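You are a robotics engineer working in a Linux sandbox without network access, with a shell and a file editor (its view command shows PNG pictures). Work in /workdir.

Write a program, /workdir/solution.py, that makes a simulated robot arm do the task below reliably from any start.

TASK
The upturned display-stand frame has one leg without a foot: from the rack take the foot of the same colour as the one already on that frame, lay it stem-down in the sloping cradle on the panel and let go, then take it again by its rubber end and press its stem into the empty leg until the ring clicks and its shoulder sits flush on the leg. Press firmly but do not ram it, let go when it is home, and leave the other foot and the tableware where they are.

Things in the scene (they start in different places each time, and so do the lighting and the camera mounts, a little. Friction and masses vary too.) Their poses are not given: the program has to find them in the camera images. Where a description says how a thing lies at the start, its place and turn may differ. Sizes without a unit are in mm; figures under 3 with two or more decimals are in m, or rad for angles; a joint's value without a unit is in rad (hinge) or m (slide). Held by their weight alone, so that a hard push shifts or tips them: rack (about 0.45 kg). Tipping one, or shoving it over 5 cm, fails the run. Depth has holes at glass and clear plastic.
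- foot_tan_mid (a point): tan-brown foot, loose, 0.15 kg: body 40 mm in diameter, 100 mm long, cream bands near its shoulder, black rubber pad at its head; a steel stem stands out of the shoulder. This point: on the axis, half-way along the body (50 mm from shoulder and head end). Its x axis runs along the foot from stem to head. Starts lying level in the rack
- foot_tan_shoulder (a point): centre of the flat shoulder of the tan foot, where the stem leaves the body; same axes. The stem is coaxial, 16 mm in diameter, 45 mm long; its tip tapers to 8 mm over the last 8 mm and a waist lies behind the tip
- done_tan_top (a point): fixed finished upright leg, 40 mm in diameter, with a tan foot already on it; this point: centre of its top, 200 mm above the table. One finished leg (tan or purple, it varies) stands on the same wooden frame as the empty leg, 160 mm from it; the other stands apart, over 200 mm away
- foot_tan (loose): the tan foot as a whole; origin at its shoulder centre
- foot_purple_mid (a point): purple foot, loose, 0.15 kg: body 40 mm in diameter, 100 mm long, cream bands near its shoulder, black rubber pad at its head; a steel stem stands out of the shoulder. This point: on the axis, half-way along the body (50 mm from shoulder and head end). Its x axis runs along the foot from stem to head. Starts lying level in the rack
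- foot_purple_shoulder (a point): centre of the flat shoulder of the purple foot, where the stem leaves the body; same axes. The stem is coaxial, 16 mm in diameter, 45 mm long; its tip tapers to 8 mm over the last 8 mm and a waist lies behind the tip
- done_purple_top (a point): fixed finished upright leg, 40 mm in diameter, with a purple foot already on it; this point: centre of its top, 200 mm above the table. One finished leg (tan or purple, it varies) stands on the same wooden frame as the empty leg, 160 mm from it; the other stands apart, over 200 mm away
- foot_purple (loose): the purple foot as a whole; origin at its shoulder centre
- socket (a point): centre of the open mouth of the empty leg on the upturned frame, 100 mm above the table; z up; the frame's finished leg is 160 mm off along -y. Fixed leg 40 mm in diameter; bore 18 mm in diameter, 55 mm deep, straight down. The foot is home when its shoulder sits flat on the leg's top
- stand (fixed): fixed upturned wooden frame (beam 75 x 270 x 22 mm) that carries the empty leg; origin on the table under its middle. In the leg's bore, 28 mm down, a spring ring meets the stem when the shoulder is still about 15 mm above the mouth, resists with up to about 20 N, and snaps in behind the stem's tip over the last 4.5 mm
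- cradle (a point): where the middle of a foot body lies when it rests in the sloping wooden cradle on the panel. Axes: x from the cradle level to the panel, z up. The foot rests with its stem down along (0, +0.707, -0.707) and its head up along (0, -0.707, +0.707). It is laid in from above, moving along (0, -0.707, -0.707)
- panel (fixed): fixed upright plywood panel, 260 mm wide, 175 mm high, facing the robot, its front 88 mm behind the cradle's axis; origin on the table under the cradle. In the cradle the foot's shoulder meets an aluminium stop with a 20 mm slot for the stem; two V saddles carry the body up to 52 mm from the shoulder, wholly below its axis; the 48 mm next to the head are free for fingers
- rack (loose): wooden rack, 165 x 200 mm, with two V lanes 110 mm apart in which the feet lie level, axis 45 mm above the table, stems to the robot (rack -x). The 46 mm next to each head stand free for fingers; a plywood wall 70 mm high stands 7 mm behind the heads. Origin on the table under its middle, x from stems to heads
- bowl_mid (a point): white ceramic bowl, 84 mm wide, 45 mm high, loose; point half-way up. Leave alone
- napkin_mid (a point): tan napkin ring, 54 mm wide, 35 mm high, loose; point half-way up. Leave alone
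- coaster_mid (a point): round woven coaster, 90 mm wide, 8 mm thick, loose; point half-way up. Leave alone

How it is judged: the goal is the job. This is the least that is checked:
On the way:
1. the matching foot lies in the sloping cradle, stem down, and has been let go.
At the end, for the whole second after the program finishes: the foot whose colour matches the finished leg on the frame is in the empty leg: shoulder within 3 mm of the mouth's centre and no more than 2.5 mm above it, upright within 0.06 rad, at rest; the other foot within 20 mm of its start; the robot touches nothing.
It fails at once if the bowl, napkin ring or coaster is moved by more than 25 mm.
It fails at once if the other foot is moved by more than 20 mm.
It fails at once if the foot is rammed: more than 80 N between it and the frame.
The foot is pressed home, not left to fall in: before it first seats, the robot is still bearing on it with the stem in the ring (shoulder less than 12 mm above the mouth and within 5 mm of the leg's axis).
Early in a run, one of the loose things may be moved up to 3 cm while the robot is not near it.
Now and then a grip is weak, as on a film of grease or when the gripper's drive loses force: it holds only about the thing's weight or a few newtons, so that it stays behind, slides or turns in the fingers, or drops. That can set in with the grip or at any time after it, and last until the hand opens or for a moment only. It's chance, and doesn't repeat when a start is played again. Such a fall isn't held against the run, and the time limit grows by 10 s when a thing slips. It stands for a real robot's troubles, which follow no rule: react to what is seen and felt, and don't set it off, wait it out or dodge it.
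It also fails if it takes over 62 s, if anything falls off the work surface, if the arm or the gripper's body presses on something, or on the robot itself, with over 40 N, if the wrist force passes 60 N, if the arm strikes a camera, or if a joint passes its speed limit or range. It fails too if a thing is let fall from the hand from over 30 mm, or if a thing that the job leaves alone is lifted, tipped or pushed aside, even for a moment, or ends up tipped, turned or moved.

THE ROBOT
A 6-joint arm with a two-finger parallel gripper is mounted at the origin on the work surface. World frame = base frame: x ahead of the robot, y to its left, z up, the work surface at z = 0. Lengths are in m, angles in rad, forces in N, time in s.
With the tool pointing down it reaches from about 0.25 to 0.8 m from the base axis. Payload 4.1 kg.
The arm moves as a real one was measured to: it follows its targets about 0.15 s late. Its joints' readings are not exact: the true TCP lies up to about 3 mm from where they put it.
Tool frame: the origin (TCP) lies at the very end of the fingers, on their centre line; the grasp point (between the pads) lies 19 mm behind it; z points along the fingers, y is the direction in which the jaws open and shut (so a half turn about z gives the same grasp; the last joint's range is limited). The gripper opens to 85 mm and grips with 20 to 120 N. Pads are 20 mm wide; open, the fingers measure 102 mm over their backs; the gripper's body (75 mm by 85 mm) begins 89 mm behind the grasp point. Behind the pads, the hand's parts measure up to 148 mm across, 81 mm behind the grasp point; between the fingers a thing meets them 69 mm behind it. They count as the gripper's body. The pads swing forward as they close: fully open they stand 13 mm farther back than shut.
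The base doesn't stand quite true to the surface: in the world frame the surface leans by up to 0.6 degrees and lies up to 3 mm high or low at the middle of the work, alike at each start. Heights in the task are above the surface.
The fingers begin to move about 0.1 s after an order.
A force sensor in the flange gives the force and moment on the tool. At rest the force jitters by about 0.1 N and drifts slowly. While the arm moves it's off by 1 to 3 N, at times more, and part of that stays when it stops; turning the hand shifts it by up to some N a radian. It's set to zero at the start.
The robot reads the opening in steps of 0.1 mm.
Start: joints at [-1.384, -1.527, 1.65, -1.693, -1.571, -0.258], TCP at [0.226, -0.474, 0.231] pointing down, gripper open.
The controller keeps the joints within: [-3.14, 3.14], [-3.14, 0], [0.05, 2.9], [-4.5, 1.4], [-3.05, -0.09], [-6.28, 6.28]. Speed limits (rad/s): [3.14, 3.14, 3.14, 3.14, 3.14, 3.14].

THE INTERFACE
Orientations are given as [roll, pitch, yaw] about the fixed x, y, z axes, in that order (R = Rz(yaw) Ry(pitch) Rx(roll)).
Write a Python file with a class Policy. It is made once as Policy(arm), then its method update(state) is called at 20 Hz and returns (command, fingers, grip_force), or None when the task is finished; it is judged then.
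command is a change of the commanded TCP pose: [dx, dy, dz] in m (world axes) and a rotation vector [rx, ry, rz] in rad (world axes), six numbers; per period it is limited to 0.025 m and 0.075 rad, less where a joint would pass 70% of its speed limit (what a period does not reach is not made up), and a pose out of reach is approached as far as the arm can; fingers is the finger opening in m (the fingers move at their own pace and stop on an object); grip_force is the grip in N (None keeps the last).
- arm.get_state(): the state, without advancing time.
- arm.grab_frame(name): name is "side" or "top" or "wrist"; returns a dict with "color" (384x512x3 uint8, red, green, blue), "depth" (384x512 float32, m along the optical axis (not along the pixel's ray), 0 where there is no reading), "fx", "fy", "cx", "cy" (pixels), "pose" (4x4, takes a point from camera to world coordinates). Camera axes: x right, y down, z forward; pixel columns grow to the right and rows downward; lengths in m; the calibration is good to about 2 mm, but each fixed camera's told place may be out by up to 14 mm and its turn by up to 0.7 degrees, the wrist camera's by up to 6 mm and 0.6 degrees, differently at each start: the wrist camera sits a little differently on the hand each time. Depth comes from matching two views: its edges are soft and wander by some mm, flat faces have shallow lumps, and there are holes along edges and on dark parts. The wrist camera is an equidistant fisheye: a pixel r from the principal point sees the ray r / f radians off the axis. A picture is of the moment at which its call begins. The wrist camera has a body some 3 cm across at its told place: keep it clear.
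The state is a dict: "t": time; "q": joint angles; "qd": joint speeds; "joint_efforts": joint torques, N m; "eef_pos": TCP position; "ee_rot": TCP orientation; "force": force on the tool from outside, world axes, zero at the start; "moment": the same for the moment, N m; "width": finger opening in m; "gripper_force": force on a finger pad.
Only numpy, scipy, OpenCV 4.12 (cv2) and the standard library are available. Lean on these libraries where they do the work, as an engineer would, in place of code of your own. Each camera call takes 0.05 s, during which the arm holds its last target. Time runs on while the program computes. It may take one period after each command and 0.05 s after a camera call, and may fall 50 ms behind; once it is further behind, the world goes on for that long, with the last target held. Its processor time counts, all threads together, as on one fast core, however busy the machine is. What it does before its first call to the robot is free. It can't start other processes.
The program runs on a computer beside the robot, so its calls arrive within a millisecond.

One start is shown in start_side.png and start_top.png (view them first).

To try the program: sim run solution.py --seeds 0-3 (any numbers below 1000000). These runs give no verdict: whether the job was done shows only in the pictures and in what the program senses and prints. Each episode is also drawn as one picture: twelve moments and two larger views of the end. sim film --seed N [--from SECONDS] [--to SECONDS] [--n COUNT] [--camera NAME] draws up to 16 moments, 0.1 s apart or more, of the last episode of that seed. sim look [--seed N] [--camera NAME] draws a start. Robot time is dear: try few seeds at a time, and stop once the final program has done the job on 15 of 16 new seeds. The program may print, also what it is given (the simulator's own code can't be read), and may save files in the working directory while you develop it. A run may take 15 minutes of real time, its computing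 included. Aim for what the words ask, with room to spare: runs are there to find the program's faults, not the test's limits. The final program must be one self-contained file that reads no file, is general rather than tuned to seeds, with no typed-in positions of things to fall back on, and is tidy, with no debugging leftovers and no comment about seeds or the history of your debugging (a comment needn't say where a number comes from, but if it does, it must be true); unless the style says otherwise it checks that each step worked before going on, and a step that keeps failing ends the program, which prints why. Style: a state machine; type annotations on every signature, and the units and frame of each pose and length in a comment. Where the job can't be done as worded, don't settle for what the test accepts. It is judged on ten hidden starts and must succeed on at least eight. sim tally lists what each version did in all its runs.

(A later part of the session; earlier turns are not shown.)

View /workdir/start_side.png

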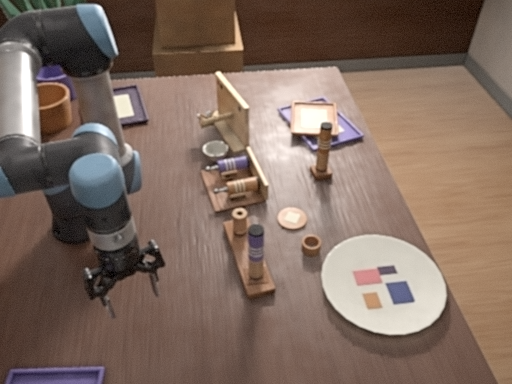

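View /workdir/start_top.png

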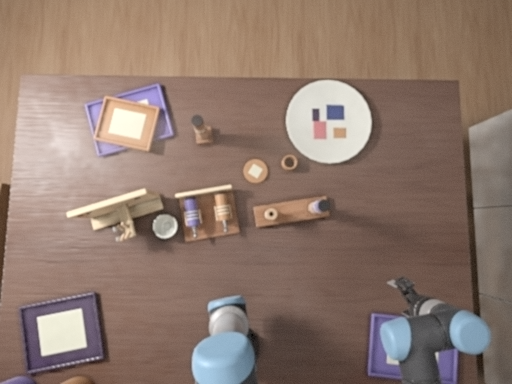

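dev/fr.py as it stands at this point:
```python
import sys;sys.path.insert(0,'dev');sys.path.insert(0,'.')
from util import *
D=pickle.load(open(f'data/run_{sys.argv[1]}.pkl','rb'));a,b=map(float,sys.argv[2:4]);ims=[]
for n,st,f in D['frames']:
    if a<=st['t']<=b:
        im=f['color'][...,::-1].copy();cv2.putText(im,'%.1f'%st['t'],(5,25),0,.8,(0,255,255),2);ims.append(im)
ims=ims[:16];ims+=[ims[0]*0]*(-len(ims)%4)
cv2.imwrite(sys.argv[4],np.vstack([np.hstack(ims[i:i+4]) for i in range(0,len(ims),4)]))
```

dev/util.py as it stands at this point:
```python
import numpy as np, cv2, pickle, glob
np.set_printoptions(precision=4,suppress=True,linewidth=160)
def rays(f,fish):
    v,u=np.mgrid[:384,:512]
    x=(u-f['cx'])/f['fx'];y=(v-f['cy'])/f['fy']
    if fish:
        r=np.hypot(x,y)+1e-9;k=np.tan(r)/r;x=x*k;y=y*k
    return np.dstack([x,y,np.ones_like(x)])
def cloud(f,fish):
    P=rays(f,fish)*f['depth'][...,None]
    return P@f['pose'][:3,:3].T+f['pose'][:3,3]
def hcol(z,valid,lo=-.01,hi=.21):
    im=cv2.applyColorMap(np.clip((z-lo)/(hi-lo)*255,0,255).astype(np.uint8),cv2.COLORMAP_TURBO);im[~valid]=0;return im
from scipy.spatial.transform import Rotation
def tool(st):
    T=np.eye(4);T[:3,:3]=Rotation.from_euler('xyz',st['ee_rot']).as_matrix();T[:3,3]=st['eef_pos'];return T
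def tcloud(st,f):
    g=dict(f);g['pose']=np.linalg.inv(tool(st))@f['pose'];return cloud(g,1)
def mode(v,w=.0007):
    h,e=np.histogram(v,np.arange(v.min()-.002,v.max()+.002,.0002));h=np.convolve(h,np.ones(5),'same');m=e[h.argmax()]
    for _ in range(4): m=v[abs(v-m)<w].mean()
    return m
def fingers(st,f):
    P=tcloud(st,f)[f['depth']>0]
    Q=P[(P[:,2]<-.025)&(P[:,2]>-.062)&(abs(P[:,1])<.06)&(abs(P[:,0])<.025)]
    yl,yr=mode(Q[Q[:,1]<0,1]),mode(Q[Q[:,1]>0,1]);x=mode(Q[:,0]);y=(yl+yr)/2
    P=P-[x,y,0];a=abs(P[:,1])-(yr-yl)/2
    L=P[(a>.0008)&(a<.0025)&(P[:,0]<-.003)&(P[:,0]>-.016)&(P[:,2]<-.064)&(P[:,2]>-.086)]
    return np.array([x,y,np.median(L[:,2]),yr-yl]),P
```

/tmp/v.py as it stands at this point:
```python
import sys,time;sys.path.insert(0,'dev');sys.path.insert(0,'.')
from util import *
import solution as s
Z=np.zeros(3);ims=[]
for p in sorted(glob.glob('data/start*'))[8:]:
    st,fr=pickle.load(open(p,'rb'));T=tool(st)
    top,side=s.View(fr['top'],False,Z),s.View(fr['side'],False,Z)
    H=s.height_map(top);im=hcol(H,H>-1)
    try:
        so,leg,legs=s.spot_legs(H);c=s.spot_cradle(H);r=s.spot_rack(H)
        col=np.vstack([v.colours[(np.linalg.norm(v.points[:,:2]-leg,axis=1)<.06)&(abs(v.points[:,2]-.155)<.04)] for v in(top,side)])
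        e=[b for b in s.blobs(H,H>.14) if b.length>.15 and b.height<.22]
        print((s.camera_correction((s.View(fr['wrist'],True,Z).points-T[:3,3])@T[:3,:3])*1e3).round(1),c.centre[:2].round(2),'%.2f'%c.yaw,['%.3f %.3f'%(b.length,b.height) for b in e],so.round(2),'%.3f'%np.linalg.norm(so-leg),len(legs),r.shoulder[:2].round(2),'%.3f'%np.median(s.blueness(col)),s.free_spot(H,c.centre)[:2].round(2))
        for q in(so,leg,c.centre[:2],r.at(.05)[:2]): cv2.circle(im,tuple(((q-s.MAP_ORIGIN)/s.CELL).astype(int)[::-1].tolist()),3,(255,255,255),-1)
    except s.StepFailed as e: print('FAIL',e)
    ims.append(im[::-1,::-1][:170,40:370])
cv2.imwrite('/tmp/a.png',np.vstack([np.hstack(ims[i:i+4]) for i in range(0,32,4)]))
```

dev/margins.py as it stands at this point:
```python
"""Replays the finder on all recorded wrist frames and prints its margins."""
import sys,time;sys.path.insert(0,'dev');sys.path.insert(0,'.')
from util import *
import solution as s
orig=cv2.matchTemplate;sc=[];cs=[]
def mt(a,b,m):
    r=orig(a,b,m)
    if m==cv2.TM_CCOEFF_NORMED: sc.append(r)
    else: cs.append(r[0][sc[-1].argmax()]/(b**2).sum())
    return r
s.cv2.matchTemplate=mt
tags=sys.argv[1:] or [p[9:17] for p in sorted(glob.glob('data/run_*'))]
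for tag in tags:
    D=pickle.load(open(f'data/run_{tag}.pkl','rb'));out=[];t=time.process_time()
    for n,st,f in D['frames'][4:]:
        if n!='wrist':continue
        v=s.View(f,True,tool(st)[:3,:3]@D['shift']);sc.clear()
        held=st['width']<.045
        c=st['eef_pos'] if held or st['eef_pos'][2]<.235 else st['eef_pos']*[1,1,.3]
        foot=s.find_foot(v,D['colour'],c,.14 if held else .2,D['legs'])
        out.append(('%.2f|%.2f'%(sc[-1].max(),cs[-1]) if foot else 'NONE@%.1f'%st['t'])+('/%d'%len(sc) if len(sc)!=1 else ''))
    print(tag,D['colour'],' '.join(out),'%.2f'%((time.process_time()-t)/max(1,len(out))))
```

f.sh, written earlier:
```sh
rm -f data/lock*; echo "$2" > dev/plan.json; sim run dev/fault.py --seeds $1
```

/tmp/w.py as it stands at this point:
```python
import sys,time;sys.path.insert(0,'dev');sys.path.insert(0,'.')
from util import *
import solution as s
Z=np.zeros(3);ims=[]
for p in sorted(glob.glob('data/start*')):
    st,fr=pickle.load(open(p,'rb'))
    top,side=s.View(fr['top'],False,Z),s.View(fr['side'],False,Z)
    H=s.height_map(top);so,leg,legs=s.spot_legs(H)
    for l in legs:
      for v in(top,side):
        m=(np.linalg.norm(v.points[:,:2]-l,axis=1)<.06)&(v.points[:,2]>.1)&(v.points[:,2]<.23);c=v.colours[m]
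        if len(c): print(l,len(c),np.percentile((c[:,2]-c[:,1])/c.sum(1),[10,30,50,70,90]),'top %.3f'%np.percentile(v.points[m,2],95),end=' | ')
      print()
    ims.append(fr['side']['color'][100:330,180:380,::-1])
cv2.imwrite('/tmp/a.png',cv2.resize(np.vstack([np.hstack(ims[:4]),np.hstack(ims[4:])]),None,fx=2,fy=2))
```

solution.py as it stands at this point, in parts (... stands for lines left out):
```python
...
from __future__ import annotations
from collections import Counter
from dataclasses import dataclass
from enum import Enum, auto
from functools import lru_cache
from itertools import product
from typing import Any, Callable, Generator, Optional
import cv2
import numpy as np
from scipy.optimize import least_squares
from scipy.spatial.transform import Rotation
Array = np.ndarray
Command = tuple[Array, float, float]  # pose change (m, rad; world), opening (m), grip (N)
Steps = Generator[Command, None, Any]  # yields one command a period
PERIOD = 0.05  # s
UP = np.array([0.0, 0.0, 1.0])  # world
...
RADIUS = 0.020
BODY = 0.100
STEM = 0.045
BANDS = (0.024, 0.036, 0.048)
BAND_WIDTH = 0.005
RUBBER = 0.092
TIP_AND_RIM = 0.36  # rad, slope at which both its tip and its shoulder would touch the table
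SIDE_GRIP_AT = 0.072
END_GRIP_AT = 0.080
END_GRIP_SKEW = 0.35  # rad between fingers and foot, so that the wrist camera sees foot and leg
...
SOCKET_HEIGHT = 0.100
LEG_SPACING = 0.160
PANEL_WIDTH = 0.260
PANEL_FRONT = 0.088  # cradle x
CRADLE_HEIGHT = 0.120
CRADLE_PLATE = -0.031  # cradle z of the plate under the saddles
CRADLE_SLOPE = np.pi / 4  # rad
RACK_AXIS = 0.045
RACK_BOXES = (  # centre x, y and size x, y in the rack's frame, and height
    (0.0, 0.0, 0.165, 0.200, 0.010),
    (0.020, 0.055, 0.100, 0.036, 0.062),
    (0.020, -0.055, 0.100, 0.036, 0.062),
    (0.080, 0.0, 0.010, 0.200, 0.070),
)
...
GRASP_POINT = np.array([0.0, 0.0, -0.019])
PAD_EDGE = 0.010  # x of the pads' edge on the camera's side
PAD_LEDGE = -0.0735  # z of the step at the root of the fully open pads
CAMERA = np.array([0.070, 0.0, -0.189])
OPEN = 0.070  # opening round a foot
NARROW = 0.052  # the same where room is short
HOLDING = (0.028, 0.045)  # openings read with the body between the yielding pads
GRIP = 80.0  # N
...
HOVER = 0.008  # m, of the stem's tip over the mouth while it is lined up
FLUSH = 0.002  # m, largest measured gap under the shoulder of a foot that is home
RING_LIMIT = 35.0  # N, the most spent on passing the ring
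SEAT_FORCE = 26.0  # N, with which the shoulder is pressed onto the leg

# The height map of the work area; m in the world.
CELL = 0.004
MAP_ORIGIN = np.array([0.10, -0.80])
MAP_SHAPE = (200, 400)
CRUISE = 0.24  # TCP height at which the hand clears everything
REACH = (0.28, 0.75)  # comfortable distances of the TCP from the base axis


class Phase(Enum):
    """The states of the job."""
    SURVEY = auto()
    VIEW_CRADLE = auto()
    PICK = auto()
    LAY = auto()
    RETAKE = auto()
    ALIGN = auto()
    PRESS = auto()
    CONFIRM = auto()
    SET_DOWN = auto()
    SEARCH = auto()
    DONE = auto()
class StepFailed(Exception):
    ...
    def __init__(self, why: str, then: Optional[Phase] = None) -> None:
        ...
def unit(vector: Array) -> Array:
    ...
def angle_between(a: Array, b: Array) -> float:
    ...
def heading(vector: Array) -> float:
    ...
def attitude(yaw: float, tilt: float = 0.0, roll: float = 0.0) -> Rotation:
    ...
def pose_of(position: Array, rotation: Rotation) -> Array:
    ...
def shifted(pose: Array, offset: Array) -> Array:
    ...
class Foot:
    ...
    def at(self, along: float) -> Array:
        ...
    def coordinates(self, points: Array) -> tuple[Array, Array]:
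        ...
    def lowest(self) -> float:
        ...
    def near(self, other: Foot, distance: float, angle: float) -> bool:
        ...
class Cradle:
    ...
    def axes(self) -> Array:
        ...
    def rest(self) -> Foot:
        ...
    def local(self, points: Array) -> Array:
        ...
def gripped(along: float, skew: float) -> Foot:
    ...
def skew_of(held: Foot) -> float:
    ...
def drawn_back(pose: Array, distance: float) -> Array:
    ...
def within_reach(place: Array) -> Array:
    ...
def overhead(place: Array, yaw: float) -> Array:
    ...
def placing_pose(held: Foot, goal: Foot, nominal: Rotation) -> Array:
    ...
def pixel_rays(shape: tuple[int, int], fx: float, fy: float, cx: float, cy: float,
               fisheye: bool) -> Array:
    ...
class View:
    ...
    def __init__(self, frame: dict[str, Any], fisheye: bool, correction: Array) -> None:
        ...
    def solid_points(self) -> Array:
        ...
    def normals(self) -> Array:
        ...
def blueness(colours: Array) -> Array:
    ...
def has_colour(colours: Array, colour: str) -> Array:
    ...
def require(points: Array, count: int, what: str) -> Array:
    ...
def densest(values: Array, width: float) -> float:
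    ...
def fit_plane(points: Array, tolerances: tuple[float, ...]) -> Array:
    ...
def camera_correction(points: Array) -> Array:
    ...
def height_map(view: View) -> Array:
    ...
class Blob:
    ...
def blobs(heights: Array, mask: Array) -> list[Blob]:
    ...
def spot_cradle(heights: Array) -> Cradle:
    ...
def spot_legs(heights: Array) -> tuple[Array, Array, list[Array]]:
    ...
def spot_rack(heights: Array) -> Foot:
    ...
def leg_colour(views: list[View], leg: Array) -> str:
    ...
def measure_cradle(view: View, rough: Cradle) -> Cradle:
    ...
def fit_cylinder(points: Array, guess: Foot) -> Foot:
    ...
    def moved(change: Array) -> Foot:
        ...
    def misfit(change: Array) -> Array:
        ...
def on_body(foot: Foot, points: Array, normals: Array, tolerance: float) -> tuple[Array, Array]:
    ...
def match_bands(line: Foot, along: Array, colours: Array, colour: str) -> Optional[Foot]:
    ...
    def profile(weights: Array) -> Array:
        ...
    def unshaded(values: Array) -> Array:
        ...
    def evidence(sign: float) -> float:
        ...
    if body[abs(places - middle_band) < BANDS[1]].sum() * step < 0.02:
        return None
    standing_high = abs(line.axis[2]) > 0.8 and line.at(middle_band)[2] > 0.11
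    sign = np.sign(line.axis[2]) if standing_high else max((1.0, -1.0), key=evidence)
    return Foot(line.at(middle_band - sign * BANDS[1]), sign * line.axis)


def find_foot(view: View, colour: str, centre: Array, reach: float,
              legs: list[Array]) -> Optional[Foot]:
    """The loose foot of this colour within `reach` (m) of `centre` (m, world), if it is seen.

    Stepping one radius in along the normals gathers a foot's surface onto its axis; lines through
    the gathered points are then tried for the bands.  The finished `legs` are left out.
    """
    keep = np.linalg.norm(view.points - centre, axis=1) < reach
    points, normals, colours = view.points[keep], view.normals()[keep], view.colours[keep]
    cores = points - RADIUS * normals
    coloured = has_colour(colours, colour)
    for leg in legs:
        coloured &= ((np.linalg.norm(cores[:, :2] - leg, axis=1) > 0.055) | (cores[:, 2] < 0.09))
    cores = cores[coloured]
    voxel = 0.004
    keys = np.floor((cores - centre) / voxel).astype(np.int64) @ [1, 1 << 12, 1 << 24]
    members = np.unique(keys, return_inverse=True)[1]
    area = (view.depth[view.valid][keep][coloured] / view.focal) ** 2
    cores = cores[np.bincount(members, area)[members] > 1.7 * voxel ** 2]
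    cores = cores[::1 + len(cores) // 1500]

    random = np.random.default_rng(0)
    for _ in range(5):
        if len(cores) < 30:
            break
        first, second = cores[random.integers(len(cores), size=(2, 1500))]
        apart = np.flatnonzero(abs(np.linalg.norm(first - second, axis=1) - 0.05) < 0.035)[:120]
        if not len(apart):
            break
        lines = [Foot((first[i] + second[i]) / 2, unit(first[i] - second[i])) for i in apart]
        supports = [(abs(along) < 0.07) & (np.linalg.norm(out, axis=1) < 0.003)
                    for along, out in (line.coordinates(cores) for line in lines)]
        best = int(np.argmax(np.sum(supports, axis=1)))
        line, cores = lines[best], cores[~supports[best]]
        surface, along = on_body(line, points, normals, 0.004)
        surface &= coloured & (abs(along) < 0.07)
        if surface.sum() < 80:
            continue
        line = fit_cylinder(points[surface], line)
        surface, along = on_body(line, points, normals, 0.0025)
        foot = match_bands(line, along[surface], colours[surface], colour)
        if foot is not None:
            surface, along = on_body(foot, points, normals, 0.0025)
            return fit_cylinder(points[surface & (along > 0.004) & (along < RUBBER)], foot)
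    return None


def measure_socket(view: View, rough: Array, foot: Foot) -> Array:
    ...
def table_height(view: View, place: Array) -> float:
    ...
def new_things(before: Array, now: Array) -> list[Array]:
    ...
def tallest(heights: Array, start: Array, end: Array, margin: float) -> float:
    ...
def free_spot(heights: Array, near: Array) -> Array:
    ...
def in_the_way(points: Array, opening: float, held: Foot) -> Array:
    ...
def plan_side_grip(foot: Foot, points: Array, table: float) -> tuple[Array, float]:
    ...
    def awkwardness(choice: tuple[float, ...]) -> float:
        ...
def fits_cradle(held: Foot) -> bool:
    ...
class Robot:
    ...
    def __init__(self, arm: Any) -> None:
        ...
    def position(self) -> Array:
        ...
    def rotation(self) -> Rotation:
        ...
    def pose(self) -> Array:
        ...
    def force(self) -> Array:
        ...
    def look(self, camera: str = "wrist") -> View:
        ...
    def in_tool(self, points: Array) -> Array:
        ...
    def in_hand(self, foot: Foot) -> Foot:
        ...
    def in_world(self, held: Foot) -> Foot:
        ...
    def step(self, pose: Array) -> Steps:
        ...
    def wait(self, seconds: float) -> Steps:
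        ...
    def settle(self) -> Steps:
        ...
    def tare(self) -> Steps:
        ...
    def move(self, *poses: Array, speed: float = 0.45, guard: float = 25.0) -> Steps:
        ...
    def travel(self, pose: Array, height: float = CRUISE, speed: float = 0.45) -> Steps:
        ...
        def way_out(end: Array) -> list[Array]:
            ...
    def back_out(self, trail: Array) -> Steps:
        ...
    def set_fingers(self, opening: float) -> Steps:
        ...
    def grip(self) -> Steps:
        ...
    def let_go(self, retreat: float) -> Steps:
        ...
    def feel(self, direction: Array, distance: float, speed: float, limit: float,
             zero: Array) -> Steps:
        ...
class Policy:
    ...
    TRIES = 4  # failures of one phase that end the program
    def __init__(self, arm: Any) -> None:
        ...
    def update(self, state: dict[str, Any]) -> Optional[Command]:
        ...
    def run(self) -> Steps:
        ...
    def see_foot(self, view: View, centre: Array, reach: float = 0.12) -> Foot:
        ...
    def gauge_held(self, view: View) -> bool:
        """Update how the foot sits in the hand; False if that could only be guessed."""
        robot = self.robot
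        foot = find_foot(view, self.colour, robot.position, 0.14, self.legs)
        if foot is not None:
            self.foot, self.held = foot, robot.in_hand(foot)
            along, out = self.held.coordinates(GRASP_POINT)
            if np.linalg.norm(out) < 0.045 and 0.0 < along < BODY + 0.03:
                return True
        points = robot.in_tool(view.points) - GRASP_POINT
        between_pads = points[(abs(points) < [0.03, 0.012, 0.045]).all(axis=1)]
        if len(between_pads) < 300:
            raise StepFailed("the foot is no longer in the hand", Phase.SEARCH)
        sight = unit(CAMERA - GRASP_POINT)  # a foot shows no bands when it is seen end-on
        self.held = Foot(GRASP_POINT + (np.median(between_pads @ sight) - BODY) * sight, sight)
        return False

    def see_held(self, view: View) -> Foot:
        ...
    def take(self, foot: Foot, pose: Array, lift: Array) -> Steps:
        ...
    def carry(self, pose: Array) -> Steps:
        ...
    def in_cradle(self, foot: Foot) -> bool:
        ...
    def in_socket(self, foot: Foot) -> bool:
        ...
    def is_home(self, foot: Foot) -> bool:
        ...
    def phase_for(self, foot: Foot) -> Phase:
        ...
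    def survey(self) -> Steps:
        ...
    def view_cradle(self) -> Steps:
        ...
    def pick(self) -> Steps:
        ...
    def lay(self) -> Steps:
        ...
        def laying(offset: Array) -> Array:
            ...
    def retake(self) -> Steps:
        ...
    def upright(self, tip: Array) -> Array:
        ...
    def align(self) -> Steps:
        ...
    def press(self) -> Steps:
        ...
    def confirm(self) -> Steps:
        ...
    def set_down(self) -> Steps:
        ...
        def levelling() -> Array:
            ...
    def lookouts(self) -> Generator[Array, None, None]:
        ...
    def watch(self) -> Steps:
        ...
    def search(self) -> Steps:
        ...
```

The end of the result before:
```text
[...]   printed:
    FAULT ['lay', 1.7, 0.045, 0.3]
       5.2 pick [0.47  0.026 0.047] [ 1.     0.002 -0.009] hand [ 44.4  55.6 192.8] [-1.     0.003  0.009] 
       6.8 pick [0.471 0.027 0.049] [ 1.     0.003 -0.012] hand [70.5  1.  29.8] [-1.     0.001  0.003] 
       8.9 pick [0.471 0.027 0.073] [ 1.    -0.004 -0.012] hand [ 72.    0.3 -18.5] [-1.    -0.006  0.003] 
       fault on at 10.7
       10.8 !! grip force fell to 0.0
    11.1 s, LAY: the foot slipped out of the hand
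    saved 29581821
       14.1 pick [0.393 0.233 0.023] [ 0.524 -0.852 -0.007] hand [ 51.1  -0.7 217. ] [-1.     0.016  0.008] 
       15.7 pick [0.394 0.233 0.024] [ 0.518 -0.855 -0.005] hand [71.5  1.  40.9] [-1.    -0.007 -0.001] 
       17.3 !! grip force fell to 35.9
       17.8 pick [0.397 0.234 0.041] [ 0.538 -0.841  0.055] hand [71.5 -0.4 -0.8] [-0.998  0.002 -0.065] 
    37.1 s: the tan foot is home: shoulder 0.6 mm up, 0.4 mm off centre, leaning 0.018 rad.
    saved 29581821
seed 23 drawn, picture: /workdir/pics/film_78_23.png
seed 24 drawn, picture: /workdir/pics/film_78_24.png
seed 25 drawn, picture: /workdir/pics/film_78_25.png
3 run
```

```bash
cd /workdir; python3 dev/fr.py 29576885 21 34 /tmp/a.png; cat > /tmp/v.py <<'E'
import sys,time;sys.path.insert(0,'dev');sys.path.insert(0,'.')
from util import *
import solution as s
D=pickle.load(open('data/run_29576885.pkl','rb'));print(D['colour'],D['legs'],D['socket'])
for n,st,f in D['frames']:
    if n=='wrist' and st['t']>21:
        v=s.View(f,True,tool(st)[:3,:3]@D['shift']);print('%.1f'%st['t'],st['eef_pos'],s.find_foot(v,D['colour'],st['eef_pos']*[1,1,0],.4,D['legs']))
E
python3 /tmp/v.py
```

View /tmp/a.png

```text
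tan [array([ 0.4412, -0.4351]), array([ 0.7498, -0.0008])] [ 0.4363 -0.2744  0.1   ]
22.8 [ 0.4369 -0.2748  0.3044] Foot(shoulder=array([ 0.4463, -0.4498,  0.1042]), axis=array([ 0.0259, -0.0057,  0.9996]))
23.1 [ 0.4368 -0.2747  0.3046] Foot(shoulder=array([ 0.4469, -0.4499,  0.1047]), axis=array([0.0106, 0.0018, 0.9999]))
25.2 [ 0.4474 -0.4497  0.24  ] None
26.4 [ 0.4474 -0.4498  0.2898] None
27.1 [ 0.4474 -0.4498  0.2402] None
28.6 [ 0.2477 -0.4499  0.24  ] None
30.2 [ 0.4472 -0.2301  0.24  ] None
32.1 [ 0.4166 -0.6235  0.2399] Foot(shoulder=array([ 0.4448, -0.4499,  0.1031]), axis=array([ 0.0209, -0.0029,  0.9998]))
32.5 [ 0.4166 -0.6237  0.24  ] Foot(shoulder=array([ 0.4454, -0.4503,  0.1035]), axis=array([0.0115, 0.0036, 0.9999]))
33.6 [ 0.446  -0.4505  0.2401] None
34.9 [ 0.446  -0.4502  0.2898] None
35.7 [ 0.446  -0.4502  0.2402] None
37.1 [ 0.2462 -0.4502  0.24  ] None
38.7 [ 0.4458 -0.2304  0.24  ] Foot(shoulder=array([ 0.4483, -0.4513,  0.1064]), axis=array([0.0225, 0.0191, 0.9996]))
39.0 [ 0.446  -0.2302  0.24  ] Foot(shoulder=array([ 0.4489, -0.4514,  0.1065]), axis=array([0.0052, 0.0107, 0.9999]))
43.9 [ 0.4492 -0.4508  0.24  ] None
45.2 [ 0.4492 -0.4509  0.2898] None
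45.9 [ 0.4492 -0.4509  0.2402] None
47.3 [ 0.2495 -0.4509  0.24  ] Foot(shoulder=array([ 0.4482, -0.4489,  0.1034]), axis=array([-0.0113,  0.0142,  0.9998]))
47.6 [ 0.2492 -0.4509  0.24  ] Foot(shoulder=array([ 0.4472, -0.4494,  0.1033]), axis=array([0.0115, 0.0105, 0.9999]))
48.8 [ 0.4476 -0.4488  0.24  ] None
```

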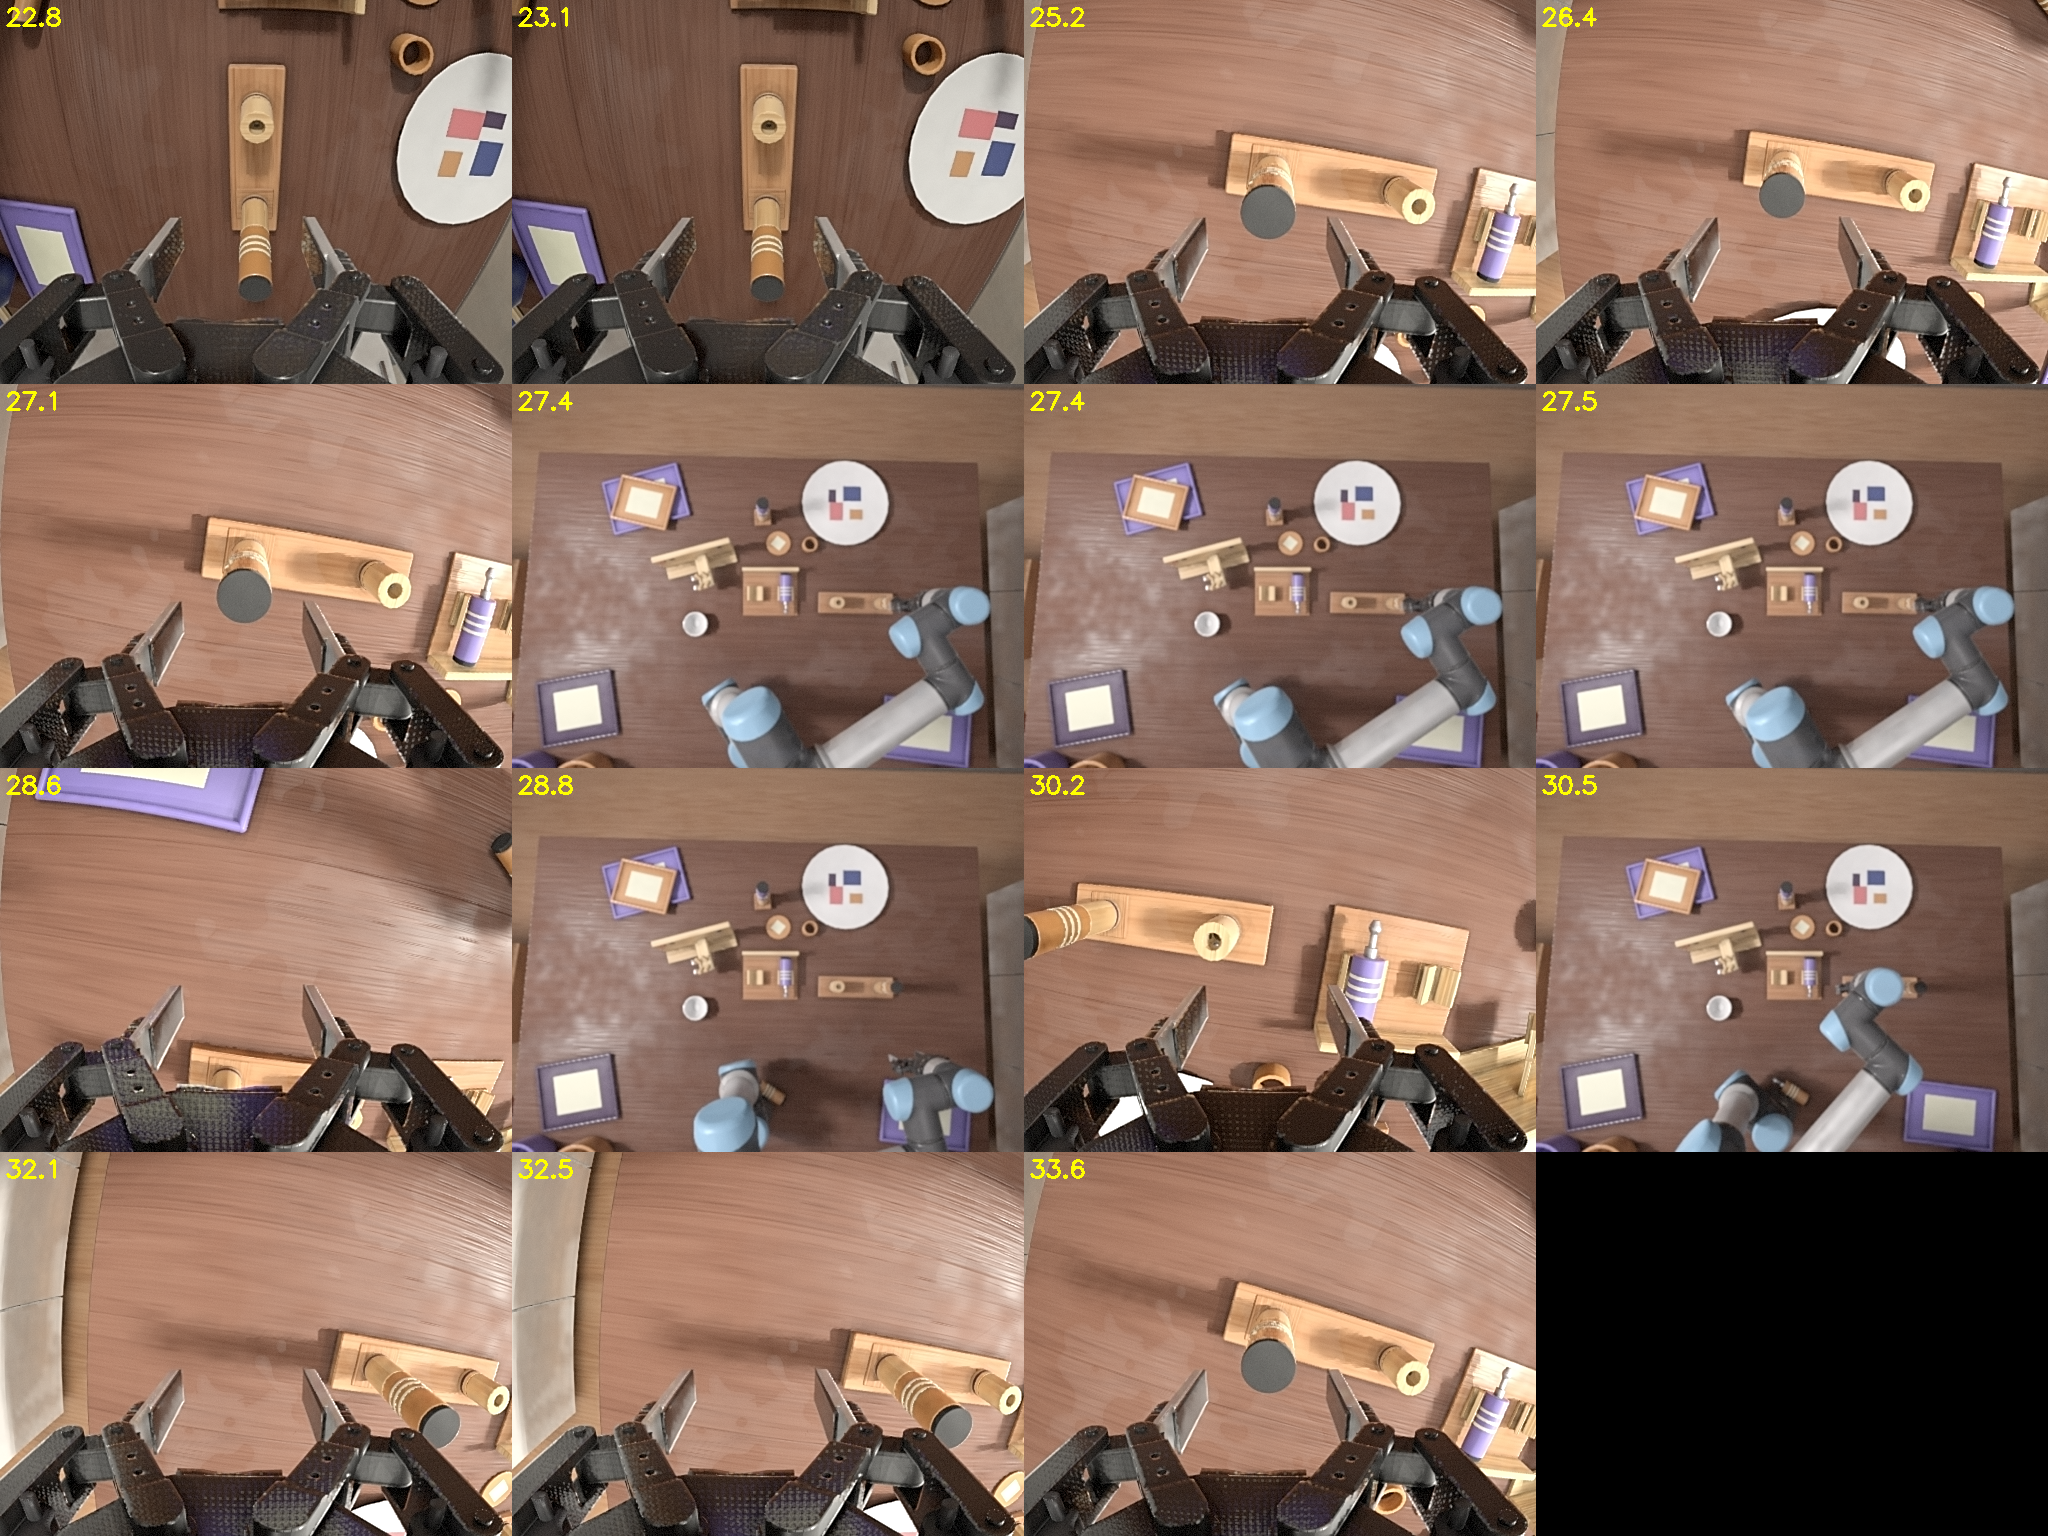

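```bash
cd /workdir; python3 - <<'E'
t=open('solution.py').read()
def rep(a,b):
    global t
    assert t.count(a)==1,a
    t=t.replace(a,b)
rep('''    for leg in legs:
        coloured &= ((np.linalg.norm(cores[:, :2] - leg, axis=1) > 0.055) | (cores[:, 2] < 0.09))
''','')
rep('''        if foot is not None:
            surface, along = on_body(foot''','''        if foot is not None and not on_finished_leg(foot, legs):
            surface, along = on_body(foot''')
rep('''def find_foot(''','''def on_finished_leg(foot: Foot, legs: list[Array]) -> bool:
    """Whether this is the foot of one of the finished legs (m, world x and y)."""
    return foot.axis[2] > 0.9 and any(np.linalg.norm(foot.shoulder[:2] - leg) < 0.06 for leg in legs)


def find_foot(''')
rep("return foot.axis[2] > 0.9 and any(np.linalg.norm(foot.shoulder[:2] - leg) < 0.06 for leg in legs)","""upright = bool(foot.axis[2] > 0.9)
    return upright and any(np.linalg.norm(foot.shoulder[:2] - leg) < 0.06 for leg in legs)""")
rep("The finished `legs` are left out.","Feet on the finished `legs` do not count.")
rep("    for _ in range(5):\n        if len(cores)","    for _ in range(6):\n        if len(cores)")
rep("np.array([0.10, -0.80])","np.array([0.0, -0.80])");rep("(200, 400)","(225, 400)")
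open('solution.py','w').write(t)
E
python3 /tmp/v.py | cut -c1-110 | head -12; python3 dev/margins.py | tr ' ' '\n' | grep -c '|';  python3 dev/margins.py | grep -o "^[0-9]*\|NONE@[0-9.]*\|[0-9.|]*/[0-9]" | tr '\n' ' '
cat > /tmp/w.py <<'E'
import sys,time;sys.path.insert(0,'dev');sys.path.insert(0,'.')
from util import *
import solution as s, v1
Z=np.zeros(3);worst=np.zeros(3);nl=[]
for p in sorted(glob.glob('data/start*')):
    st,fr=pickle.load(open(p,'rb'));top=s.View(fr['top'],False,Z)
    H=s.height_map(top);H1=v1.height_map(top)
    so,leg,legs=s.spot_legs(H);nl+=[l.round(2) for l in legs if l[0]<.3]
    worst=np.maximum(worst,[np.linalg.norm(so-v1.spot_legs(H1)[0]),np.linalg.norm(s.spot_cradle(H).centre-v1.spot_cradle(H1).centre),np.linalg.norm(s.spot_rack(H).at(.03)[:2]-v1.spot_rack(H1)[0])])
print('\n',worst,nl)
D=pickle.load(open('data/run_29576885.pkl','rb'));T=[(st['t'],s.height_map(s.View(f,False,Z))) for n,st,f in D['frames'] if n=='top']
for t,H in T[1:9]: print('  %.1f'%t,s.new_things(T[0][1],H))
E
python3 /tmp/w.py; sh dev/f.sh 24-24 '[["align",2.0,0.045,0.3]]' | grep -v -E "^ +[0-9.]+ (lay|retake|align|press|confirm)"
```

```text
tan [array([ 0.4412, -0.4351]), array([ 0.7498, -0.0008])] [ 0.4363 -0.2744  0.1   ]
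22.8 [ 0.4369 -0.2748  0.3044] None
23.1 [ 0.4368 -0.2747  0.3046] None
25.2 [ 0.4474 -0.4497  0.24  ] None
26.4 [ 0.4474 -0.4498  0.2898] None
27.1 [ 0.4474 -0.4498  0.2402] None
28.6 [ 0.2477 -0.4499  0.24  ] None
30.2 [ 0.4472 -0.2301  0.24  ] None
32.1 [ 0.4166 -0.6235  0.2399] None
32.5 [ 0.4166 -0.6237  0.24  ] None
33.6 [ 0.446  -0.4505  0.2401] None
34.9 [ 0.446  -0.4502  0.2898] None
388
03738694 03764370 03787982 29576885 NONE@22.8 /6 NONE@23.1 /6 NONE@25.2 /6 NONE@26.4 /6 NONE@27.1 /6 NONE@28.6 /6 NONE@30.2 /6 NONE@32.1 /6 NONE@32.5 /6 NONE@33.6 /6 NONE@34.9 /6 NONE@35.7 /6 NONE@37.1 /6 NONE@38.7 /6 NONE@39.0 /6 NONE@43.9 /6 NONE@45.2 /6 NONE@45.9 /6 NONE@47.3 /6 NONE@47.6 /6 NONE@48.8 /6 29581821 29618417 32930675 NONE@11.8 /0 NONE@14.3 /0 NONE@15.5 /0 NONE@17.0 /0 NONE@18.4 /0 NONE@19.8 /0 NONE@21.5 /0 NONE@22.7 /0 NONE@24.2 /0 NONE@25.5 /0 NONE@26.8 /4 NONE@28.7 /5 NONE@30.1 /6 NONE@31.6 /0 NONE@32.9 /3 NONE@34.2 /6 NONE@36.0 /5 NONE@37.3 /4 NONE@38.8 /3 NONE@40.1 /4 NONE@41.5 /6 32936753 NONE@22.8 /0 NONE@24.9 /0 NONE@26.1 /0 NONE@27.5 /0 NONE@29.0 /0 NONE@30.4 /0 NONE@32.1 /0 NONE@33.3 /0 NONE@34.8 /0 NONE@36.2 /0 NONE@37.6 32947975 NONE@12.0 /0 NONE@14.6 /0 32960620 53289734 53291415 53294160 53297213 63473632 63489206 69847824 75792882 75792958 75793321 92439489 92439546 92439588 92439785 95645448 NONE@14.8 /3 95695489 NONE@11.6 /0 NONE@11.8 /0 NONE@14.4 /0 95696471 
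 [0.0002 0.0003 0.    ] [array([ 0.18, -0.71]), array([ 0.06, -0.59]), array([ 0.04, -0.74]), array([ 0.19, -0.66]), array([ 0.06, -0.58]), array([ 0.08, -0.67]), array([ 0.18, -0.64]), array([ 0.  , -0.59]), array([ 0.05, -0.6 ]), array([ 0.06, -0.72]), array([ 0.06, -0.7 ]), array([ 0.1 , -0.77]), array([ 0.09, -0.73]), array([ 0.16, -0.74]), array([ 0.01, -0.61]), array([ 0.12, -0.74]), array([0.01, 0.13]), array([ 0.07, -0.66]), array([ 0.05, -0.06]), array([ 0.06, -0.69]), array([ 0.1 , -0.79]), array([ 0.12, -0.78]), array([ 0.22, -0.62]), array([ 0.06, -0.64]), array([ 0.01, -0.04]), array([ 0.06, -0.67]), array([ 0.06, -0.61]), array([0.11, 0.09])]
  27.4 []
  27.4 []
  27.5 []
  28.8 [array([ 0.0477, -0.0676])]
  30.5 [array([ 0.0498, -0.06  ])]
  35.9 []
  35.9 []
  36.0 []
seed 24: ran (57.58 s, 0.63 s of it while the program computed)
  peaks (forces smoothed over 0.04 s; joint_speed as a share of its limit): {'wrist_N': 28.44, 'joint_speed': 0.57}
  printed:
    FAULT ['align', 2.0, 0.045, 0.3]
       5.0 pick [ 0.443 -0.004  0.049] [ 0.999  0.029 -0.016] hand [ 47.3  33.9 190.9] [-0.999  0.03   0.016] 
       6.5 pick [ 0.444 -0.004  0.049] [ 0.999  0.032 -0.011] hand [71.   0.3 31.1] [-1.     0.003 -0.006] 
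       8.6 pick [ 0.444 -0.003  0.073] [ 1.     0.027 -0.013] hand [ 71.9   0.2 -17.8] [-1.    -0.003 -0.004] 
       fault on at 20.9
       21.1 !! grip force fell to 0.0
    21.4 s, ALIGN: the foot slipped out of the hand
    saved 53596226
       25.3 pick [ 0.289 -0.153  0.025] [-0.675 -0.738 -0.001] hand [ 52.8  -1.5 215. ] [-1.     0.013  0.001] 
       26.7 pick [ 0.29  -0.154  0.025] [-0.678 -0.735  0.004] hand [71.7  1.2 37.6] [-1.    -0.004 -0.005] 
       28.4 !! grip force fell to 24.4
       29.0 pick [ 0.287 -0.156  0.023] [-0.639 -0.706  0.305] hand [68.9 -0.5 13.5] [-0.952  0.006 -0.306] 
    29.7 s, PICK: the foot slipped as it was lifted
    saved 53596226
       32.5 pick [ 0.288 -0.153  0.025] [-0.666 -0.746  0.001] hand [ 50.5  -1.5 214.7] [-1.     0.01  -0.001] 
       33.9 pick [ 0.289 -0.154  0.025] [-0.677 -0.736  0.004] hand [71.7  1.6 37.5] [-1.    -0.014 -0.004] 
       36.2 pick [ 0.288 -0.154  0.048] [-0.674 -0.739  0.006] hand [ 72.2   0.6 -11.4] [-1.    -0.01  -0.006] 
    56.2 s: the tan foot is home: shoulder 0.7 mm up, 0.5 mm off centre, leaning 0.013 rad.
    saved 53596226
seed 24 drawn, picture: /workdir/pics/film_79_24.png
1 run
```

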